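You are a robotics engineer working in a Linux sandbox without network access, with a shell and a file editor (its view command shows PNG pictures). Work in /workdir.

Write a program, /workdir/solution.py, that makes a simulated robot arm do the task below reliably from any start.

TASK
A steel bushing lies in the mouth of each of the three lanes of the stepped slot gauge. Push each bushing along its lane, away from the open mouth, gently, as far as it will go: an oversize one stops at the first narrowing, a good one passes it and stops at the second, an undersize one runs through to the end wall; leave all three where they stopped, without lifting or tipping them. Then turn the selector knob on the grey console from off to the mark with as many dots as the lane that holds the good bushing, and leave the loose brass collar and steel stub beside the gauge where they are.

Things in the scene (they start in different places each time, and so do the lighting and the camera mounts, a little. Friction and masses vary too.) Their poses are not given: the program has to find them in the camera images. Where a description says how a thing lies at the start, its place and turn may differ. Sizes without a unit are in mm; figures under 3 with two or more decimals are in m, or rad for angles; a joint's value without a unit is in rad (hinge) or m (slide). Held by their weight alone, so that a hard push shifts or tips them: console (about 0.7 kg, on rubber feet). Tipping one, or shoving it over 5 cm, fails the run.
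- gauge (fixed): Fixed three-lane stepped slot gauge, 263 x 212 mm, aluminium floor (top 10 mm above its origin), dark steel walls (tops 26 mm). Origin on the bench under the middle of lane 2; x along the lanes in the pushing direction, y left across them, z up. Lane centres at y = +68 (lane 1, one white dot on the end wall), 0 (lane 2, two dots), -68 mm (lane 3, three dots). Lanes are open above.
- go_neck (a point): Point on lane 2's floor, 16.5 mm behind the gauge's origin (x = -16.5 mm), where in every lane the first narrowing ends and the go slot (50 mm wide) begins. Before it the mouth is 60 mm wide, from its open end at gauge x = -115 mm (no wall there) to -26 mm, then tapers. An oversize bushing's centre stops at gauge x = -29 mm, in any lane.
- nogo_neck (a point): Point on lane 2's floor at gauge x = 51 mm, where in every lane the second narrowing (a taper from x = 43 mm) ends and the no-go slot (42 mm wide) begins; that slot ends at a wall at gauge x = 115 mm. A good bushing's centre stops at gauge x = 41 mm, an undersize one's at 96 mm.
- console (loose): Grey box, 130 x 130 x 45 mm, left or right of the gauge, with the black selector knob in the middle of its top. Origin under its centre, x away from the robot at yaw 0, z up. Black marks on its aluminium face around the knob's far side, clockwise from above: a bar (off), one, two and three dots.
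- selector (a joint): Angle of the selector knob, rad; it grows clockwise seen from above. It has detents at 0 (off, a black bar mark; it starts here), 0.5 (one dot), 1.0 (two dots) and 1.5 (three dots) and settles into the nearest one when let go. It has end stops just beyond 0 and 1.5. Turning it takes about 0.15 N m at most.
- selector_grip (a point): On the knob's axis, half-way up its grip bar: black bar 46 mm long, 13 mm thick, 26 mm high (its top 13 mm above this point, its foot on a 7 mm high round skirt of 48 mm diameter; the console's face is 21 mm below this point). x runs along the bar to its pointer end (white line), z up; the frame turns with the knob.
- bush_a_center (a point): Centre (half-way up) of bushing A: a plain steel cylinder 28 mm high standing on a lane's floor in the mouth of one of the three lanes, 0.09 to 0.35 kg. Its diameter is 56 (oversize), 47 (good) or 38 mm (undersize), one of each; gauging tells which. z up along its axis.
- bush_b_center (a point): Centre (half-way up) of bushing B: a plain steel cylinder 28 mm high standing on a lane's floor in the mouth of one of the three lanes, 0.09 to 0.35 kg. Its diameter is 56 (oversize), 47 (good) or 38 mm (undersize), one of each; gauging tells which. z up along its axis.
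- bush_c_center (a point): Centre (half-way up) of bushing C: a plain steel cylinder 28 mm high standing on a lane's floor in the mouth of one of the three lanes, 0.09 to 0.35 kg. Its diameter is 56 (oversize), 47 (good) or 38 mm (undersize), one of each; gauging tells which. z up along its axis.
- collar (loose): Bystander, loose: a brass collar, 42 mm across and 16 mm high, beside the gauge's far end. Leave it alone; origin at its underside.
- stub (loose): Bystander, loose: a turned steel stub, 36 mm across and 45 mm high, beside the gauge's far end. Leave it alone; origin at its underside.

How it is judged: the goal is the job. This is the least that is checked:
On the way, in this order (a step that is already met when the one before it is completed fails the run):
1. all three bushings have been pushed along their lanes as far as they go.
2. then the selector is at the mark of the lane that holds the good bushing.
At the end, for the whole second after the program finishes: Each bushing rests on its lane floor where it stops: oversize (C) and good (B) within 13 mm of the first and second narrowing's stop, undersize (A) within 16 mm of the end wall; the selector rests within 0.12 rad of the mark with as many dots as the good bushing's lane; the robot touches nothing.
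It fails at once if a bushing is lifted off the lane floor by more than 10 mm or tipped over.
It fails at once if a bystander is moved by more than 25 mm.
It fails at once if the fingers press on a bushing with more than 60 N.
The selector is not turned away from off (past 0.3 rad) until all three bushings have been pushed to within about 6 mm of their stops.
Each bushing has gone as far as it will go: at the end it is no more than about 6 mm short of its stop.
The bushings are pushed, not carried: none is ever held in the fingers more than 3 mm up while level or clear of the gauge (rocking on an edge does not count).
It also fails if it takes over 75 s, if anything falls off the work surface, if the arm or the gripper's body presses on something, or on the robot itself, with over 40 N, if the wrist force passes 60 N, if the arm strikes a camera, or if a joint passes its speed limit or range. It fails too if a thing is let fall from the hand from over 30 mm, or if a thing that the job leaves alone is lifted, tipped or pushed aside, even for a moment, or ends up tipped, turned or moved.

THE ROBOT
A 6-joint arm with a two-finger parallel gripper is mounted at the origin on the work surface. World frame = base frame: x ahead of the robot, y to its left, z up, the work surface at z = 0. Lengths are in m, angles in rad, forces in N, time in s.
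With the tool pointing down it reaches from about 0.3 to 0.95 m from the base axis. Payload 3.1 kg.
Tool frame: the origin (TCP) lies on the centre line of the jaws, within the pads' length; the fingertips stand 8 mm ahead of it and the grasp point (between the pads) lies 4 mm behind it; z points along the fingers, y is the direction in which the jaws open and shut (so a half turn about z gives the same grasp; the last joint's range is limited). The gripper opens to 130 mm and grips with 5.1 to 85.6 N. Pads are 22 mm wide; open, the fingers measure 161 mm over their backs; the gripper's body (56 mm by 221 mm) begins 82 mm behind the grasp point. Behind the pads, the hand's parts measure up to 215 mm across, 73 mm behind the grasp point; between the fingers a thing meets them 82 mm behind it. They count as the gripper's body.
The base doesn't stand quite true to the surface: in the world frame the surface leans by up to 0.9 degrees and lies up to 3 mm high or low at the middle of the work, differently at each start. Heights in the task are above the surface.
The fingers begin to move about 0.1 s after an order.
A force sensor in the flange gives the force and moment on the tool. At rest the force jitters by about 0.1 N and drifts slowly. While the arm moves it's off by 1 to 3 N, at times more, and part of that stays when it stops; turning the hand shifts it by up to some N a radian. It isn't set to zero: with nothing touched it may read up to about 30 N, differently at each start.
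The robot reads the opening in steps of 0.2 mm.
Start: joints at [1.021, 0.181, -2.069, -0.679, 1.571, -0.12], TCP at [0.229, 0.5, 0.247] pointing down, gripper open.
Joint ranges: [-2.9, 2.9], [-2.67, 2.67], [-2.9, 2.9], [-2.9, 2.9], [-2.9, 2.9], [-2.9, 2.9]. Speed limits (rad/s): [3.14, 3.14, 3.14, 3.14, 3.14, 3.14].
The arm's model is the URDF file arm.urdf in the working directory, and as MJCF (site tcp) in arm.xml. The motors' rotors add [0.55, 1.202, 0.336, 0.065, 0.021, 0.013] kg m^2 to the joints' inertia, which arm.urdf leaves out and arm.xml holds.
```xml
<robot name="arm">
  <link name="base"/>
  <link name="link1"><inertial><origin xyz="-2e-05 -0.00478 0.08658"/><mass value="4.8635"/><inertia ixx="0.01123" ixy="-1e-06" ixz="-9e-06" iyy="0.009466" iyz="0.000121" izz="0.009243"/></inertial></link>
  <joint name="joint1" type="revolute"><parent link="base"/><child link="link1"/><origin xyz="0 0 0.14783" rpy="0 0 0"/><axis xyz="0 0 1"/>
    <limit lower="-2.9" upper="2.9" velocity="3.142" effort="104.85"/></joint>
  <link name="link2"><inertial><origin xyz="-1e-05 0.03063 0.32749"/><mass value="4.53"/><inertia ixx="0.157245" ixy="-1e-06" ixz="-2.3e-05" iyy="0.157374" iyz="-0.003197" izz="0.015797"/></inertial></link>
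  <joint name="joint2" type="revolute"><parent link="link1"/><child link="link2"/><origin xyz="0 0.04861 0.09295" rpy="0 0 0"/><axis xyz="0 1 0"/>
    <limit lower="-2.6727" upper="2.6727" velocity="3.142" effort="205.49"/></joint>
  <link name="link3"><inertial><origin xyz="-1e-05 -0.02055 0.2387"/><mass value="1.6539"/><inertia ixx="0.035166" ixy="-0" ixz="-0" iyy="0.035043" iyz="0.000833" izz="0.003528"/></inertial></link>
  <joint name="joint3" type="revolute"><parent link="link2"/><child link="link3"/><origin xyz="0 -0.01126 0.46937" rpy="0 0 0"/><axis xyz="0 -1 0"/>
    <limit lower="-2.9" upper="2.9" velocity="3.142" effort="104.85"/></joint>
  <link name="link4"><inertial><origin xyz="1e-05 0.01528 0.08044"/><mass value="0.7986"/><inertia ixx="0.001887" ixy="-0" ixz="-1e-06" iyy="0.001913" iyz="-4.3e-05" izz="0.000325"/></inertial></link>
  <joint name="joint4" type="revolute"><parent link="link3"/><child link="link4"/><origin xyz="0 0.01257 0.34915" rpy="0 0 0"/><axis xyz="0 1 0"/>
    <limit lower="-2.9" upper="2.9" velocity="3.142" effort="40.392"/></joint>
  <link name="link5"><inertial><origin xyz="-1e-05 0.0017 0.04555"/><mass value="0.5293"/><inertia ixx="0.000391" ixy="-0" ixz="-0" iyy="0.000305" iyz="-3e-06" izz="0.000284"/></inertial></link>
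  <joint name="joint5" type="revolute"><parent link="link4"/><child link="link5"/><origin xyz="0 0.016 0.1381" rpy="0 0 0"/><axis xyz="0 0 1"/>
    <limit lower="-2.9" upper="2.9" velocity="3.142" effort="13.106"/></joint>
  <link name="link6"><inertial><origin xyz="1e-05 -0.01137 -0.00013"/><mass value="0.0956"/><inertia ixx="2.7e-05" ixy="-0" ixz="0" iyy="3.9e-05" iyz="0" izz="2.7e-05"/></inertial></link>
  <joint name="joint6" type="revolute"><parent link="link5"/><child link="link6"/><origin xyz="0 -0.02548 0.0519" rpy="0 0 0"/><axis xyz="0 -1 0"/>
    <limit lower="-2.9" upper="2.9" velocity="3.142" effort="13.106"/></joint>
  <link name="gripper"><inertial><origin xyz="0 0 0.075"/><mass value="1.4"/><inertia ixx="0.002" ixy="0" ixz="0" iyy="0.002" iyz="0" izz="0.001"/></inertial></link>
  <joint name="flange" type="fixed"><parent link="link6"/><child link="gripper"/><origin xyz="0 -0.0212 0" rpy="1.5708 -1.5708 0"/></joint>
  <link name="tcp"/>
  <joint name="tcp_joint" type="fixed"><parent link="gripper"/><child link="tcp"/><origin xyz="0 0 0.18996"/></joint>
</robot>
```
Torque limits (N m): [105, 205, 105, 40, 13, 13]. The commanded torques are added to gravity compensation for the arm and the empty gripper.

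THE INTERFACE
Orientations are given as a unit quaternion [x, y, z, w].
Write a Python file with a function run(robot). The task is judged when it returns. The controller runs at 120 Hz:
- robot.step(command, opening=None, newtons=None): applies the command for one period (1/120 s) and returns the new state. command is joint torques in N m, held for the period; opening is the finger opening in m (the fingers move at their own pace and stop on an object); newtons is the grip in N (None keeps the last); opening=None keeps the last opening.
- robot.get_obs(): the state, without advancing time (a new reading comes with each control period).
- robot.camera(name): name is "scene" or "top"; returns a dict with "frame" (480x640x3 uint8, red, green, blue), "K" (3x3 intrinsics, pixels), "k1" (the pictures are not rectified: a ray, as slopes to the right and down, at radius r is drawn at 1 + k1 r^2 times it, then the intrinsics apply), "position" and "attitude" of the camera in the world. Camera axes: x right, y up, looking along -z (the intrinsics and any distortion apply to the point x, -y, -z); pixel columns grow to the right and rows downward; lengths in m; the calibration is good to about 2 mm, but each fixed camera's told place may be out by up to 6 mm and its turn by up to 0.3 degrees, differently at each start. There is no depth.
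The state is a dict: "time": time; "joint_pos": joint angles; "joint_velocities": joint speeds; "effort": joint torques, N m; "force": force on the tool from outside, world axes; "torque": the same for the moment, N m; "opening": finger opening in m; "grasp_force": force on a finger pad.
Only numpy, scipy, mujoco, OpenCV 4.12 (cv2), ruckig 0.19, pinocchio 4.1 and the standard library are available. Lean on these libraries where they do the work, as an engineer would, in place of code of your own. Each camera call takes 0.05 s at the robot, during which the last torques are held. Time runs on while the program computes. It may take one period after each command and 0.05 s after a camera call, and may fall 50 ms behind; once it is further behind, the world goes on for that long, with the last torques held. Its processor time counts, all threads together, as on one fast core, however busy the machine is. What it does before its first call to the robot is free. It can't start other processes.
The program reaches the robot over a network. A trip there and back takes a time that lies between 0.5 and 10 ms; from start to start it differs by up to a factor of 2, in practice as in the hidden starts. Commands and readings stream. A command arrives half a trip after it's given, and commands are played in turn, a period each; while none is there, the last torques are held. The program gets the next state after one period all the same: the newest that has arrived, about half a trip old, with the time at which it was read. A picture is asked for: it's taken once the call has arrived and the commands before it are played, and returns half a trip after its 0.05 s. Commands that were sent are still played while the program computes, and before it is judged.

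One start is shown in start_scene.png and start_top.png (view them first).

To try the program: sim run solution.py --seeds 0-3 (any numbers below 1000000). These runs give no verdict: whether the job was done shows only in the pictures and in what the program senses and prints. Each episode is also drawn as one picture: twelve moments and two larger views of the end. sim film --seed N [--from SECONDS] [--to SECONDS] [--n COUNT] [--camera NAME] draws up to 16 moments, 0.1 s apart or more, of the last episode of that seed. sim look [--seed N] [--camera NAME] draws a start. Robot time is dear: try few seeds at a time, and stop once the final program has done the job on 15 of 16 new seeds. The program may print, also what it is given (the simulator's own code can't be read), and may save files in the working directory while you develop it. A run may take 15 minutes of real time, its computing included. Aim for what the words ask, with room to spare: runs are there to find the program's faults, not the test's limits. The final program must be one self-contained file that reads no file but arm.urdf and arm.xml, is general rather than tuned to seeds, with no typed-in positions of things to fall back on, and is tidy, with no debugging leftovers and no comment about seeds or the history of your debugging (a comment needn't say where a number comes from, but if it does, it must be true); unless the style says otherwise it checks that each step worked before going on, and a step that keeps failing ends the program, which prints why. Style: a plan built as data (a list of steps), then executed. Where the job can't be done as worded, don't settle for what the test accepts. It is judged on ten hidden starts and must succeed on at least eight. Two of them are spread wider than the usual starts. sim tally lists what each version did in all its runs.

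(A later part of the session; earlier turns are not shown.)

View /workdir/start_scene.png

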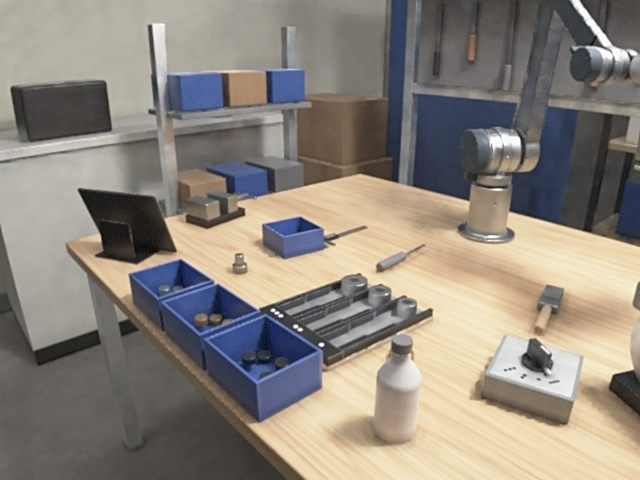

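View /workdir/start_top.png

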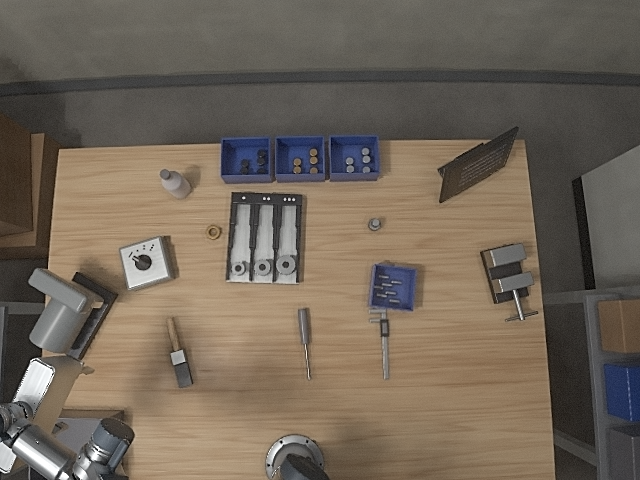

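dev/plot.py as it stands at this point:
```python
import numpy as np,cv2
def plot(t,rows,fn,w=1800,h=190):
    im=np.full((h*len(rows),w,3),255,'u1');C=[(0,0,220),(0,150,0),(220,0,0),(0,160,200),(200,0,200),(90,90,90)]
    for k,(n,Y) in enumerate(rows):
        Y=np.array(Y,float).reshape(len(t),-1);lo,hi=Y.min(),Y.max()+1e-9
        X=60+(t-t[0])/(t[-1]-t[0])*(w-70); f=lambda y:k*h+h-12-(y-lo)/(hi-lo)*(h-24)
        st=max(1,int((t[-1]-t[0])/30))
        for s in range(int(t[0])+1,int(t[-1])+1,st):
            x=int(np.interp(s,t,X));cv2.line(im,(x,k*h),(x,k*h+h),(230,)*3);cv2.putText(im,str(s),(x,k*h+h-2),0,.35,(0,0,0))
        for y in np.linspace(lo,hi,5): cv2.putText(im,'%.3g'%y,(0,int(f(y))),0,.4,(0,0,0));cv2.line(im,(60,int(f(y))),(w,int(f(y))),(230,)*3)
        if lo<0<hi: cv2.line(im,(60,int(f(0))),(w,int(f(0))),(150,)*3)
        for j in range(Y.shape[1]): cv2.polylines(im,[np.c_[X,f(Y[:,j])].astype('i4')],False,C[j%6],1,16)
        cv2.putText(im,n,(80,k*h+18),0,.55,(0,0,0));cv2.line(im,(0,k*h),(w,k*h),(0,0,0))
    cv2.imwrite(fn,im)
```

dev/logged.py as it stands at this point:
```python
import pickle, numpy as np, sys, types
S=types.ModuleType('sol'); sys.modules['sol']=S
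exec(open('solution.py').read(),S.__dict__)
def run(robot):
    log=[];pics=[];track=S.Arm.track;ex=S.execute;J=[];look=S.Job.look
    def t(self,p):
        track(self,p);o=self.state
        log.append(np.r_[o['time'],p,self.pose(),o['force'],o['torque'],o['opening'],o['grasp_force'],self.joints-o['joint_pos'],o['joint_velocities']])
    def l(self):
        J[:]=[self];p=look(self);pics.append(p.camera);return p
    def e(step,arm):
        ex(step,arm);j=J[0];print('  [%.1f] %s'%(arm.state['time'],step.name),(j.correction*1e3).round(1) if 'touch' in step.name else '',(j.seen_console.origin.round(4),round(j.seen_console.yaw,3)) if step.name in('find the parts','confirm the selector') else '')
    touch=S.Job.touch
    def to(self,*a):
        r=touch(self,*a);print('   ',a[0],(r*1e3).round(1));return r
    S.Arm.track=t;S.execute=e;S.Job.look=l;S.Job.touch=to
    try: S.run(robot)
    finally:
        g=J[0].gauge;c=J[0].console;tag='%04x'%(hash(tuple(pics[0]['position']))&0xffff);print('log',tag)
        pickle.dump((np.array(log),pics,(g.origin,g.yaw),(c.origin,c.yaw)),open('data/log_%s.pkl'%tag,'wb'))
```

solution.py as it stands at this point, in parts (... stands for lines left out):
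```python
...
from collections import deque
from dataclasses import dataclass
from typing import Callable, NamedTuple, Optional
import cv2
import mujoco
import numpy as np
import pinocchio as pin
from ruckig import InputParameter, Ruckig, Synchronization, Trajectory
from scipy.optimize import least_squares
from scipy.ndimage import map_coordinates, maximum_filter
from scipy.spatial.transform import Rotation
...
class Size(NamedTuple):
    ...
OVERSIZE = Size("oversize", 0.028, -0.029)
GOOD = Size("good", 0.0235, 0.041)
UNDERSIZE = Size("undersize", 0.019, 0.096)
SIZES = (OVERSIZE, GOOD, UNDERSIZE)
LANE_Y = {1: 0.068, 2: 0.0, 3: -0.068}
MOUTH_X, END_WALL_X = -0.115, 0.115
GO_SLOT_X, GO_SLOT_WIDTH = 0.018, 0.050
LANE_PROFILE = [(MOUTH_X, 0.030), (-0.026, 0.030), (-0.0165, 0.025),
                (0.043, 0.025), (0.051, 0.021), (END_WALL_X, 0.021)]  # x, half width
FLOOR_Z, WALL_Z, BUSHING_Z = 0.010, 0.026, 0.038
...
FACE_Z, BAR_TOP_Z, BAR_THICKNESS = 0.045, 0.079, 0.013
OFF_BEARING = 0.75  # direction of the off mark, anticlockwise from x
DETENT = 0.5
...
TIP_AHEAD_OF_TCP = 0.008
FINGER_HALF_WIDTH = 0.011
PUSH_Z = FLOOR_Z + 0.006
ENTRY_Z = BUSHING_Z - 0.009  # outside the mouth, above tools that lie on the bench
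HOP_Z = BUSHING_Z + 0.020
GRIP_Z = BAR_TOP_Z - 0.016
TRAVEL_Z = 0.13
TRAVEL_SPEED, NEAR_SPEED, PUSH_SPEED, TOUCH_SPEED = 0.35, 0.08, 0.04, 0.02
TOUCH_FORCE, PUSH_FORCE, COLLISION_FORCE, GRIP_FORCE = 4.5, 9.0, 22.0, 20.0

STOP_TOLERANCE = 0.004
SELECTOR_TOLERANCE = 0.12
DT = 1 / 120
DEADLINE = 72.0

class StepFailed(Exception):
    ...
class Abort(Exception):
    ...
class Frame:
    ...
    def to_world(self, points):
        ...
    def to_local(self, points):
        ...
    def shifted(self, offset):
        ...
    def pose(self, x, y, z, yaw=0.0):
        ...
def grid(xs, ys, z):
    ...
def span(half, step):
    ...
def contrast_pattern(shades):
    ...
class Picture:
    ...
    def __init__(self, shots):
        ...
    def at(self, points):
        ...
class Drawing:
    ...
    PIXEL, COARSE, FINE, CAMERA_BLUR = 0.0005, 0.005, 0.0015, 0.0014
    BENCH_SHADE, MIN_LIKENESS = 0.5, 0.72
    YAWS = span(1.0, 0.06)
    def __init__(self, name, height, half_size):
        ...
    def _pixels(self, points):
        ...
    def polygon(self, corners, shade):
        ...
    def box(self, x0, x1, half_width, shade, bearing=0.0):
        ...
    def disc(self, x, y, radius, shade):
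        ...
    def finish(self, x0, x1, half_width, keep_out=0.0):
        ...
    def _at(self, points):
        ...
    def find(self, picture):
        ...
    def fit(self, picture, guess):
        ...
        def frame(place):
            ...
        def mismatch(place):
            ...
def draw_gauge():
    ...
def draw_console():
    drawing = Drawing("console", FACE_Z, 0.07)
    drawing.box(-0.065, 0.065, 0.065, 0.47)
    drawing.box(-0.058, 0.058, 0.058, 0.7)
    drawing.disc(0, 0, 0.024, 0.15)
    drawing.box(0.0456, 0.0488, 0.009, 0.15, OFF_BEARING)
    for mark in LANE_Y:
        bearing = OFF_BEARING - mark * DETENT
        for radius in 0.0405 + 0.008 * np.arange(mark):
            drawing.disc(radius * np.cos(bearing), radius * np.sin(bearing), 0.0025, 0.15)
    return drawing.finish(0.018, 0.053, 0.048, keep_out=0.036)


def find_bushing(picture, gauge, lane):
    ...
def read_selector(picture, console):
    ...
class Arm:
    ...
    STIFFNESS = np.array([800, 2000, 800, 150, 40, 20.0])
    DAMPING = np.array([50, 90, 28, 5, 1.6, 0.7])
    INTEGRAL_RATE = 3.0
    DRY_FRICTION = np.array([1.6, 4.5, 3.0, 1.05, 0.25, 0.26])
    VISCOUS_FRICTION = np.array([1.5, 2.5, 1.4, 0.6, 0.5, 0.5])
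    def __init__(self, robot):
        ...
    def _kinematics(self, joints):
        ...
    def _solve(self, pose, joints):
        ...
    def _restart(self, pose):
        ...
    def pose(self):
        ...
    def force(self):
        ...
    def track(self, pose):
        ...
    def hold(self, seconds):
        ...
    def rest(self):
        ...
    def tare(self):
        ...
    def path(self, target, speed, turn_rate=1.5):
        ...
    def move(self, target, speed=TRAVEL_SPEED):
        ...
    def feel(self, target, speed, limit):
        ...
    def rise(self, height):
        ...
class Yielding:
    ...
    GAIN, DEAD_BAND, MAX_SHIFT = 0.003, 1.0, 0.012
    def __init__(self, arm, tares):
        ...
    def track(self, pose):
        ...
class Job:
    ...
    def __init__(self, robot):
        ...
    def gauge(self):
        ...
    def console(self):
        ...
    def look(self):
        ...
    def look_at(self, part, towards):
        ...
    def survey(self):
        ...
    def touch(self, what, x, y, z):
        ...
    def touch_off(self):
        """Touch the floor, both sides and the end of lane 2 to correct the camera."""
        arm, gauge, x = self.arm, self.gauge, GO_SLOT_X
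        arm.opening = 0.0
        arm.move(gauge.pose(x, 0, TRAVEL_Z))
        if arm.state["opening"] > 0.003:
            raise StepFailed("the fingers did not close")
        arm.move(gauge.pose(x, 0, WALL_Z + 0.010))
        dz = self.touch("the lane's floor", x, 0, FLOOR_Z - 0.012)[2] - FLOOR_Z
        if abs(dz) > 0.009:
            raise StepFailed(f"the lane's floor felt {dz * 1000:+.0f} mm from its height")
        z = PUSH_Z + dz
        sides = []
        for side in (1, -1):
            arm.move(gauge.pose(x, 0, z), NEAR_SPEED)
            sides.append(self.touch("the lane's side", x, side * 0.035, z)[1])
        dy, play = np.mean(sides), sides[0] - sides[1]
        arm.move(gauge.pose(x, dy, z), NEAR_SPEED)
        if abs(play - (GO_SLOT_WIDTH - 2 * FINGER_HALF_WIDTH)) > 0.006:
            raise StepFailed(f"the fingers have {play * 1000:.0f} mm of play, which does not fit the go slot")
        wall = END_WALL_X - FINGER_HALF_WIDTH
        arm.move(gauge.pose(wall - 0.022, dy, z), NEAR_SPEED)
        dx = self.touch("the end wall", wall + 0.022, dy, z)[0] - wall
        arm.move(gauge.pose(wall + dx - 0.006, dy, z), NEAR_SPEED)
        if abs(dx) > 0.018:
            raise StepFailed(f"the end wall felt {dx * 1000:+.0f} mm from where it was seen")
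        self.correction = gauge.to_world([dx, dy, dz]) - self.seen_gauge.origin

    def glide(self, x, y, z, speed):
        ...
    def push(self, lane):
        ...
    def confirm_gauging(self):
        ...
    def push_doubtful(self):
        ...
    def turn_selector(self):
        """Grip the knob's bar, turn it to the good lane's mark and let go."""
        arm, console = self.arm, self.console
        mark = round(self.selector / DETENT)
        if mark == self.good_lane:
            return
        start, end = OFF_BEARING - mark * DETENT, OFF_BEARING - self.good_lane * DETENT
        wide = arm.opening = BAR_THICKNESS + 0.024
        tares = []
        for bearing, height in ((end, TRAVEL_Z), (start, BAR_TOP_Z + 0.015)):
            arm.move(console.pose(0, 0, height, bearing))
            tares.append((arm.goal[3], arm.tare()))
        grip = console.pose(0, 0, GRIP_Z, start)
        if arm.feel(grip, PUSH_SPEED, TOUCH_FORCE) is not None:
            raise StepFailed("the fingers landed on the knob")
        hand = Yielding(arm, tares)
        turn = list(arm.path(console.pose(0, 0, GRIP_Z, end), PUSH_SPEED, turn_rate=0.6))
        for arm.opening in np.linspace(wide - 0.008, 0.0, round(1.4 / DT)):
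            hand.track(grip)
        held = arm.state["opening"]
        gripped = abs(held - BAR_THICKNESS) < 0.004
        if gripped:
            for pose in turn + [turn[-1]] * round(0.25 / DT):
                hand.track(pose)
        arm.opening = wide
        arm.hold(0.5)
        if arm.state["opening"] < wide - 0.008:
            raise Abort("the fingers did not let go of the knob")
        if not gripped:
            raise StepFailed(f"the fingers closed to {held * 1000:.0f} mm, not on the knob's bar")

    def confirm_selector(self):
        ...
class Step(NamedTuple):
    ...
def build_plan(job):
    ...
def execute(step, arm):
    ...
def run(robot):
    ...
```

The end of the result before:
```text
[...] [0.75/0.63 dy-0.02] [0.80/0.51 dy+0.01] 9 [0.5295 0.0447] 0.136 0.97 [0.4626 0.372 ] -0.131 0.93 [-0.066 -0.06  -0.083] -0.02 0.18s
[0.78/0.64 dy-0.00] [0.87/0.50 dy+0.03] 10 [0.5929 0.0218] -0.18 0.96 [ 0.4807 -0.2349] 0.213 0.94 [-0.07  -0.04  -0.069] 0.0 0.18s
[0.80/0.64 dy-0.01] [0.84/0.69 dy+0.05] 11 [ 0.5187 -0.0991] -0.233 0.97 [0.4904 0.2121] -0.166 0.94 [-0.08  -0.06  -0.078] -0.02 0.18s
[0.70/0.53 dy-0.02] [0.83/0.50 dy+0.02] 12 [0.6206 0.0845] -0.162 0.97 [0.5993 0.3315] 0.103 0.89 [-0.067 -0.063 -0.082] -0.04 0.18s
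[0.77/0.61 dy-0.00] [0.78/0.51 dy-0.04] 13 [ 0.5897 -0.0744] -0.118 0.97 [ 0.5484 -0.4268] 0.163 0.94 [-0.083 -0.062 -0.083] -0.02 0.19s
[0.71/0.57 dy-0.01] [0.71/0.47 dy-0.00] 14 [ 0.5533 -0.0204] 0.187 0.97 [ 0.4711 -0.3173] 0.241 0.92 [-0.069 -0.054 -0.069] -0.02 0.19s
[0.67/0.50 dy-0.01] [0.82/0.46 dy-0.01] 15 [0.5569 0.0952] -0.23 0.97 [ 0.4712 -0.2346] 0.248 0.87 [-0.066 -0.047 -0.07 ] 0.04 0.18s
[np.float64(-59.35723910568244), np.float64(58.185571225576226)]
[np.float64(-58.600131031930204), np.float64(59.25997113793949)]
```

```bash
cd /workdir; sed -i 's/in 0.0405 + 0.008/in 0.041 + 0.008/; s/0.0456, 0.0488/0.0462, 0.0494/; s/box(-0.058, 0.058, 0.058/box(-0.059, 0.059, 0.059/' solution.py; OMP_NUM_THREADS=1 python dev/vis.py | cut -c 80- | head -16; sim run dev/logged.py --seeds 1
cat > dev/pl.py <<'E'
import sys,pickle,glob,os; sys.path[:0]=['.','dev']
from plot import *
from solution import Frame
f='data/log_%s.pkl'%sys.argv[1] if len(sys.argv)>1 and sys.argv[1]!='-' else max(glob.glob('data/log*'),key=os.path.getmtime)
L,P,g,c=pickle.load(open(f,'rb'));g=Frame(*(c if len(sys.argv)>4 else g))
if len(sys.argv)>2: L=L[(L[:,0]>float(sys.argv[2]))&(L[:,0]<float(sys.argv[3]))]
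r=g.to_local(L[:,1:4])*1e3;m=g.to_local(L[:,5:8])*1e3
plot(L[:,0],[('pos',np.clip(m,-140,140)),('err',r-m),('yaw err',L[:,4]-L[:,8]),('F',g.to_local(L[:,9:12]+g.origin)),('T',L[:,12:15]),('open,grasp',np.c_[np.minimum(L[:,15]*1e3,40),L[:,16]]),('qerr',L[:,17:23]),('v',L[:,23:29])],'pics/p.png')
E
python dev/pl.py
```

View /workdir/pics/p.png

```text
9 -0.3268] -0.032 0.94 [-0.073 -0.075 -0.041] -0.02 0.23s
3435] -0.121 0.90 [-0.076 -0.069 -0.075] 0.04 0.19s
-0.231 ] -0.085 0.94 [-0.07  -0.078 -0.074] -0.02 0.20s
0.2412] -0.281 0.90 [-0.083 -0.067 -0.075] 0.02 0.20s
 0.2601] 0.128 0.88 [-0.068 -0.062 -0.072] 0.04 0.20s
6 -0.3563] 0.043 0.94 [-0.082 -0.078 -0.072] 0.02 0.20s
-0.2052] 0.232 0.93 [-0.049 -0.074 -0.068] -0.02 0.20s
.3546] -0.193 0.95 [-0.078 -0.066 -0.043] 0.04 0.21s
 -0.3553] 0.027 0.86 [-0.081 -0.042 -0.072] 0.0 0.20s
3718] -0.121 0.92 [-0.066 -0.06  -0.083] 0.02 0.19s
-0.2352] 0.222 0.93 [-0.07  -0.04  -0.069] 0.02 0.19s
8 0.212 ] -0.158 0.92 [-0.08  -0.06  -0.078] 0.02 0.20s
0.3312] 0.111 0.88 [-0.067 -0.063 -0.082] 0.0 0.19s
78 -0.4271] 0.174 0.94 [-0.083 -0.062 -0.083] 0.02 0.19s
6 -0.3176] 0.249 0.91 [-0.069 -0.054 -0.069] 0.02 0.20s
-0.2349] 0.257 0.86 [-0.066 -0.047 -0.07 ] 0.06 0.19s
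seed 1: ran (47.01 s, 0.11 s of it while the program computed)
  peaks (forces smoothed over 0.04 s; joint_speed as a share of its limit): {'wrist_N': 13.63, 'joint_speed': 0.58}
  printed:
      [0.0] find the parts  (array([0.4083, 0.3435, 0.    ]), np.float64(-0.122))
        the lane's floor [18.4  0.7 10.7]
        the lane's side [17.9  4.3 16.9]
        the lane's side [ 18.4 -24.5  17.1]
        the end wall [107.3  -9.9  16.5]
      [10.2] touch off the gauge [ 5.4 -9.1  0.7] 
    lane 1: undersize, felt +0.8 mm from its stop
      [19.1] push the bushing in lane 1  
    lane 2: oversize, felt +0.7 mm from its stop
      [24.3] push the bushing in lane 2  
    lane 3: good, felt +0.4 mm from its stop
      [31.3] push the bushing in lane 3  
    lane 1: seen +1 mm from its stop
    lane 2: seen +2 mm from its stop
    lane 3: seen +1 mm from its stop
      [33.7] confirm the gauging  
      [43.3] turn the selector  
    selector: seen at 1.46 rad for lane 3
      [45.5] confirm the selector  (array([0.4083, 0.3431, 0.    ]), np.float64(-0.116))
    done: the good bushing is in lane 3
    log ae66
seed 1 drawn, picture: /workdir/pics/film_18_1.png
1 run
```

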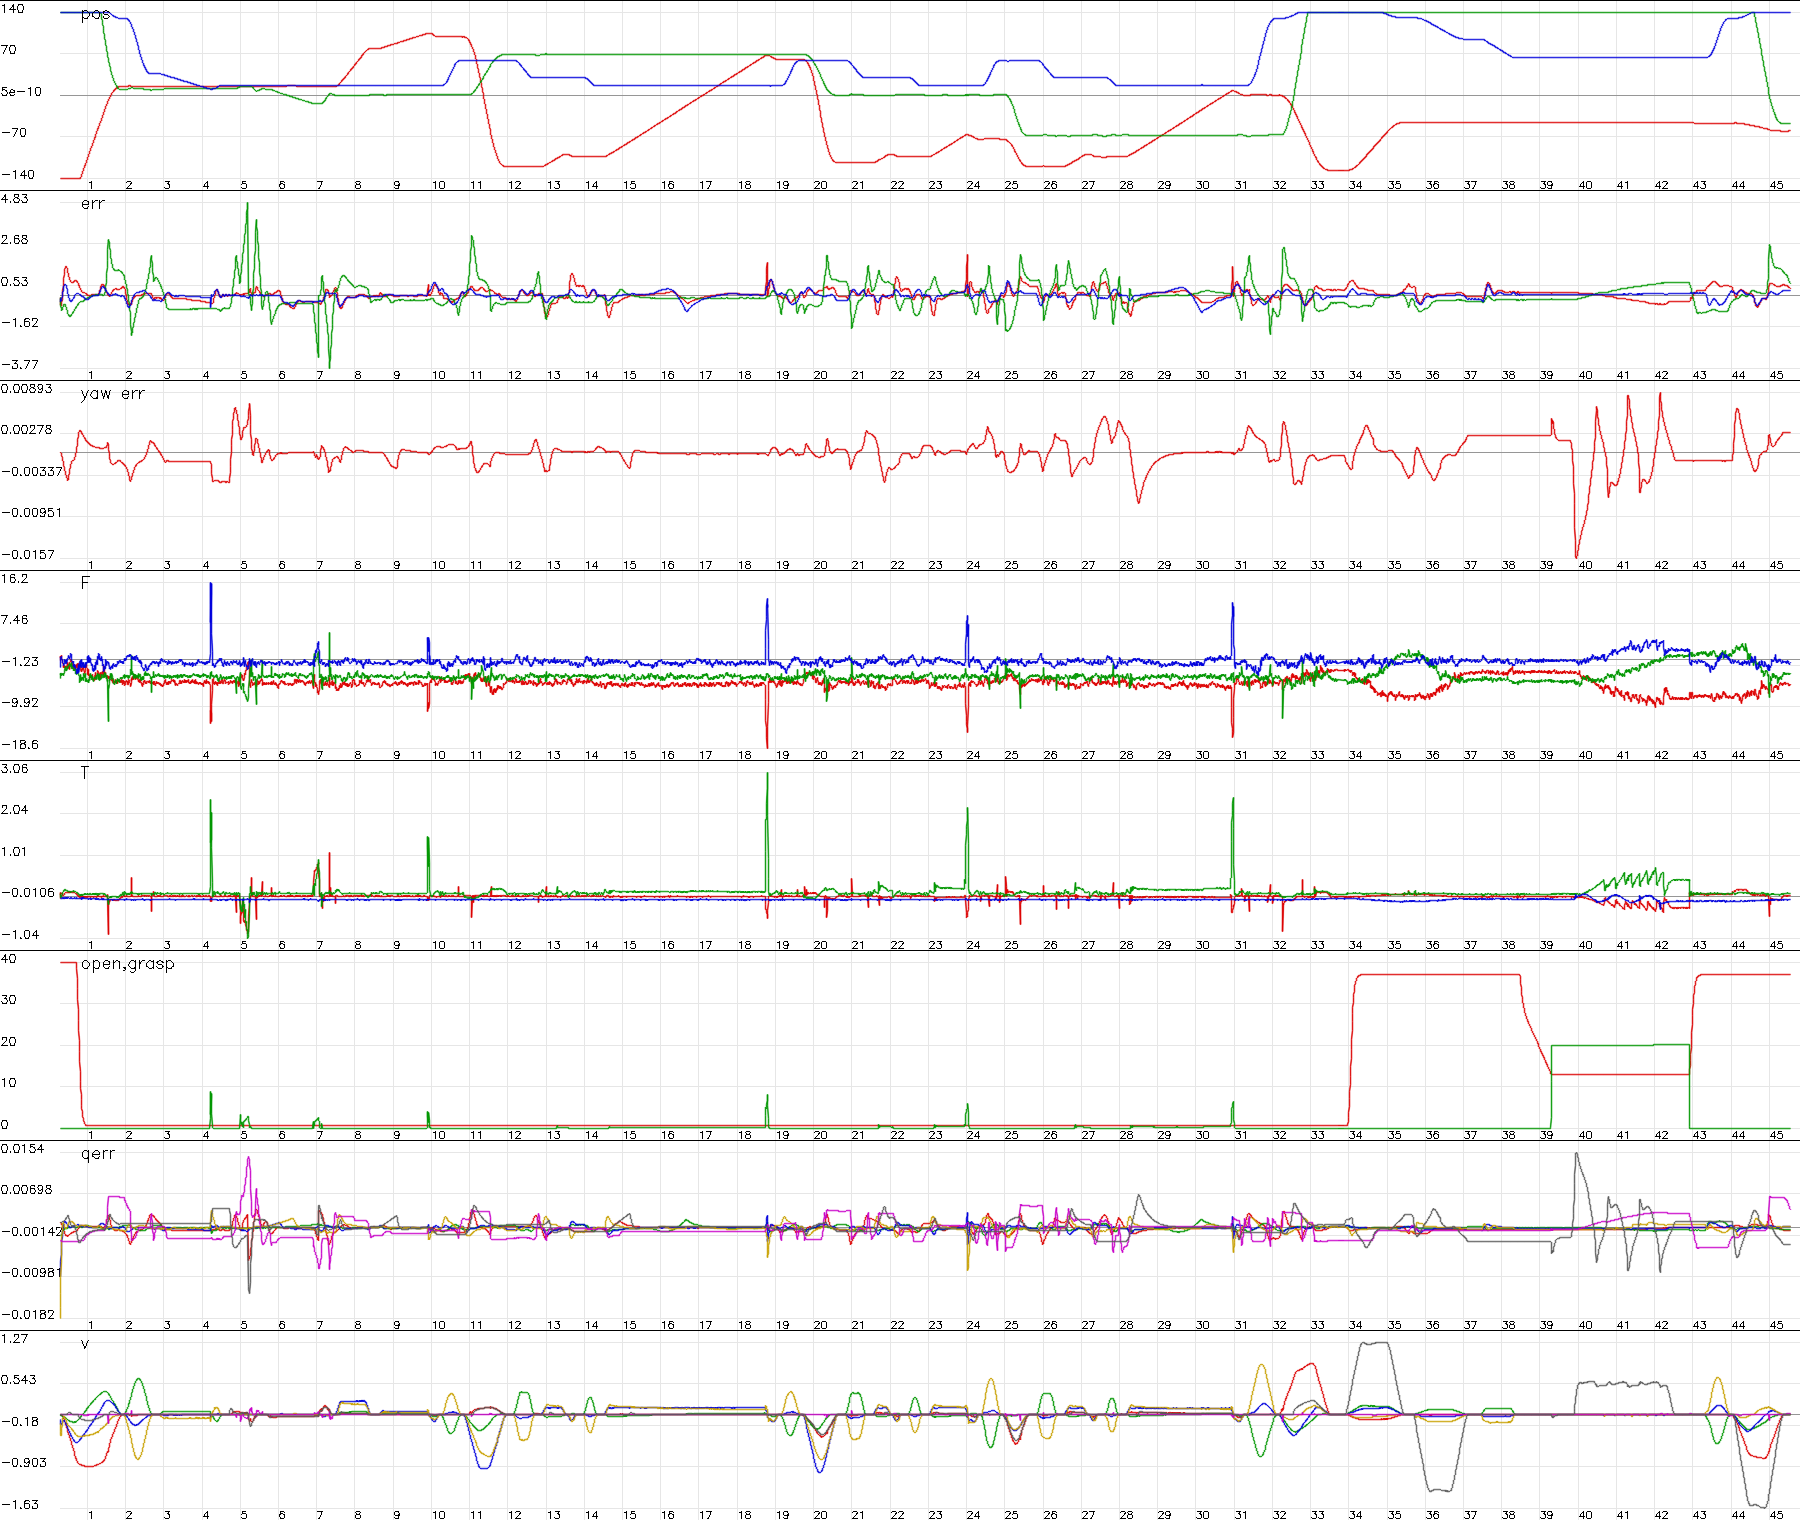

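View /workdir/pics/film_18_1.png

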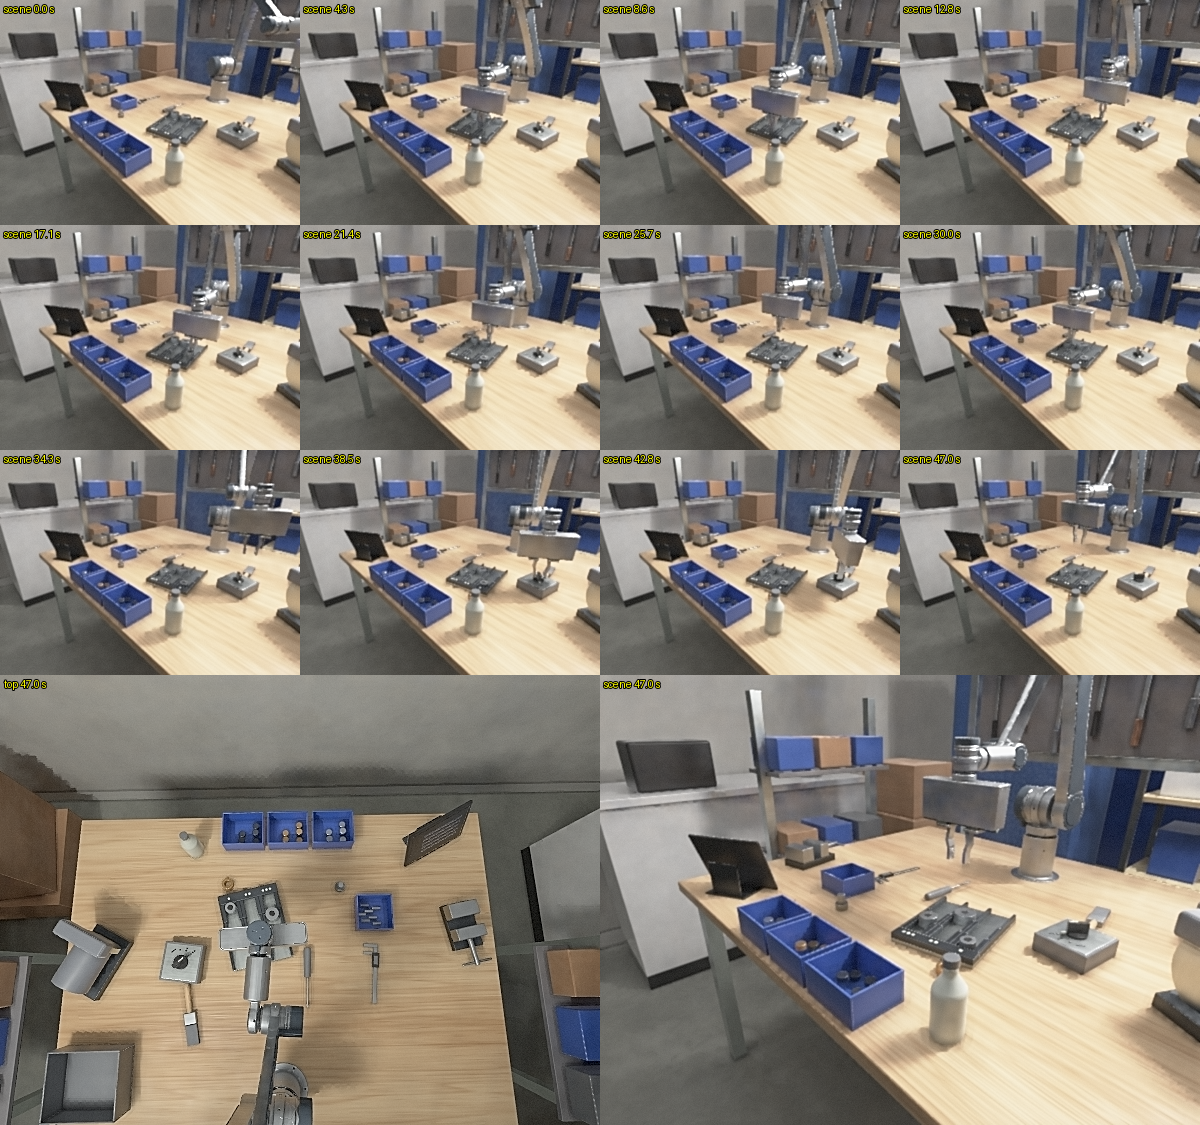

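```bash
cd /workdir; python - <<'E'
s=open('solution.py').read()
s=s.replace("in 0.041 + 0.008","in 0.0405 + 0.008").replace("0.0462, 0.0494","0.0456, 0.0488")
s=s.replace('''        arm.move(gauge.pose(x, 0, WALL_Z + 0.010))
        dz = self.touch("the lane's floor", x, 0, FLOOR_Z - 0.012)[2] - FLOOR_Z
        if abs(dz) > 0.009:
            raise StepFailed(f"the lane's floor felt {dz * 1000:+.0f} mm from its height")
''','''        for y in (0.0, 0.012, -0.012):  # step aside if the fingers come down on a wall
            arm.move(gauge.pose(x, y, WALL_Z + 0.012))
            dz = self.touch("the lane's floor", x, y, FLOOR_Z - 0.012)[2] - FLOOR_Z
            if dz < (WALL_Z - FLOOR_Z) / 2:
                break
            arm.rise(WALL_Z + 0.012)
        else:
            raise StepFailed("the fingers did not get down into the lane")
''')
s=s.replace('''            arm.move(gauge.pose(x, 0, z), NEAR_SPEED)
            sides.append(self.touch("the lane's side", x, side * 0.035, z)[1])''','''            arm.move(gauge.pose(x, y, z), NEAR_SPEED)
            sides.append(self.touch("the lane's side", x, y + side * 0.035, z)[1])
            y = sides[-1] - side * 0.010''')
s=s.replace("4.5, 9.0, 22.0","4.5, 8.0, 22.0")
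s=s.replace('''        for arm.opening in np.linspace(wide - 0.008, 0.0, round(1.4 / DT)):
''','''        for opening in np.linspace(wide - 0.008, 0.0, round(1.4 / DT)):
            arm.opening = opening
''')
open('solution.py','w').write(s)
s=open('dev/logged.py').read()
s=s.replace("    try: S.run(robot)","""    class R:
        get_obs=staticmethod(robot.get_obs);step=staticmethod(robot.step)
        def camera(n):
            c=dict(robot.camera(n));c['position']=c['position']+[0,.008,0];return c
    feel=S.Arm.feel;n=[0,0]
    def f(self,target,speed,limit):
        if np.linalg.norm((target-self.goal)[:3])>.15 and not n[0]:
            n[0]=1;feel(self,self.goal+.45*(target-self.goal),speed,limit);return self.pose()[:3]
        return feel(self,target,speed,limit)
    S.Arm.feel=f
    turn=S.Job.turn_selector
    def tu(self):
        if n[1]: return turn(self)
        n[1]=1;g=self.good_lane;self.good_lane=2;self.correction=self.correction+[.004,0,0];turn(self);self.good_lane=g
    S.Job.turn_selector=tu
    try: S.run(R)""")
open('dev/faults.py','w').write(s)
E
sim run dev/faults.py --seeds 1; python dev/pl.py
```

View /workdir/pics/p.png

```text
seed 1: ran (61.22 s, 0.1 s of it while the program computed)
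  peaks (forces smoothed over 0.04 s; joint_speed as a share of its limit): {'wrist_N': 11.69, 'joint_speed': 0.59}
  printed:
      [0.0] find the parts  (array([0.409 , 0.3515, 0.    ]), np.float64(-0.13))
        the lane's floor [18.2  0.1 26.7]
        the lane's floor [18.1 12.6 26.7]
        the lane's floor [ 18.4 -11.8  10.7]
        the lane's side [18.  -3.5 16.8]
        the lane's side [ 18.4 -32.3  17. ]
        the end wall [105.5 -17.7  16.5]
      [13.4] touch off the gauge [  5.4 -17.1   0.7] 
    push the bushing in lane 1: attempt 1 failed: the bushing stuck -25 mm from the nearest stop
    lane 1: undersize, felt +0.8 mm from its stop
      [25.5] push the bushing in lane 1  
    lane 2: oversize, felt +0.7 mm from its stop
      [30.7] push the bushing in lane 2  
    lane 3: good, felt +0.4 mm from its stop
      [37.7] push the bushing in lane 3  
    lane 1: seen +1 mm from its stop
    lane 2: seen +2 mm from its stop
    lane 3: seen +1 mm from its stop
      [40.1] confirm the gauging  
      [48.2] turn the selector  
    selector: seen at 1.00 rad for lane 3
    confirm the selector: attempt 1 failed: the selector is not at mark 3
    selector: seen at 1.50 rad for lane 3
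      [59.8] confirm the selector  (array([0.409 , 0.3514, 0.    ]), np.float64(-0.126))
    done: the good bushing is in lane 3
    log 1f61
seed 1 drawn, picture: /workdir/pics/film_19_1.png
1 run
```

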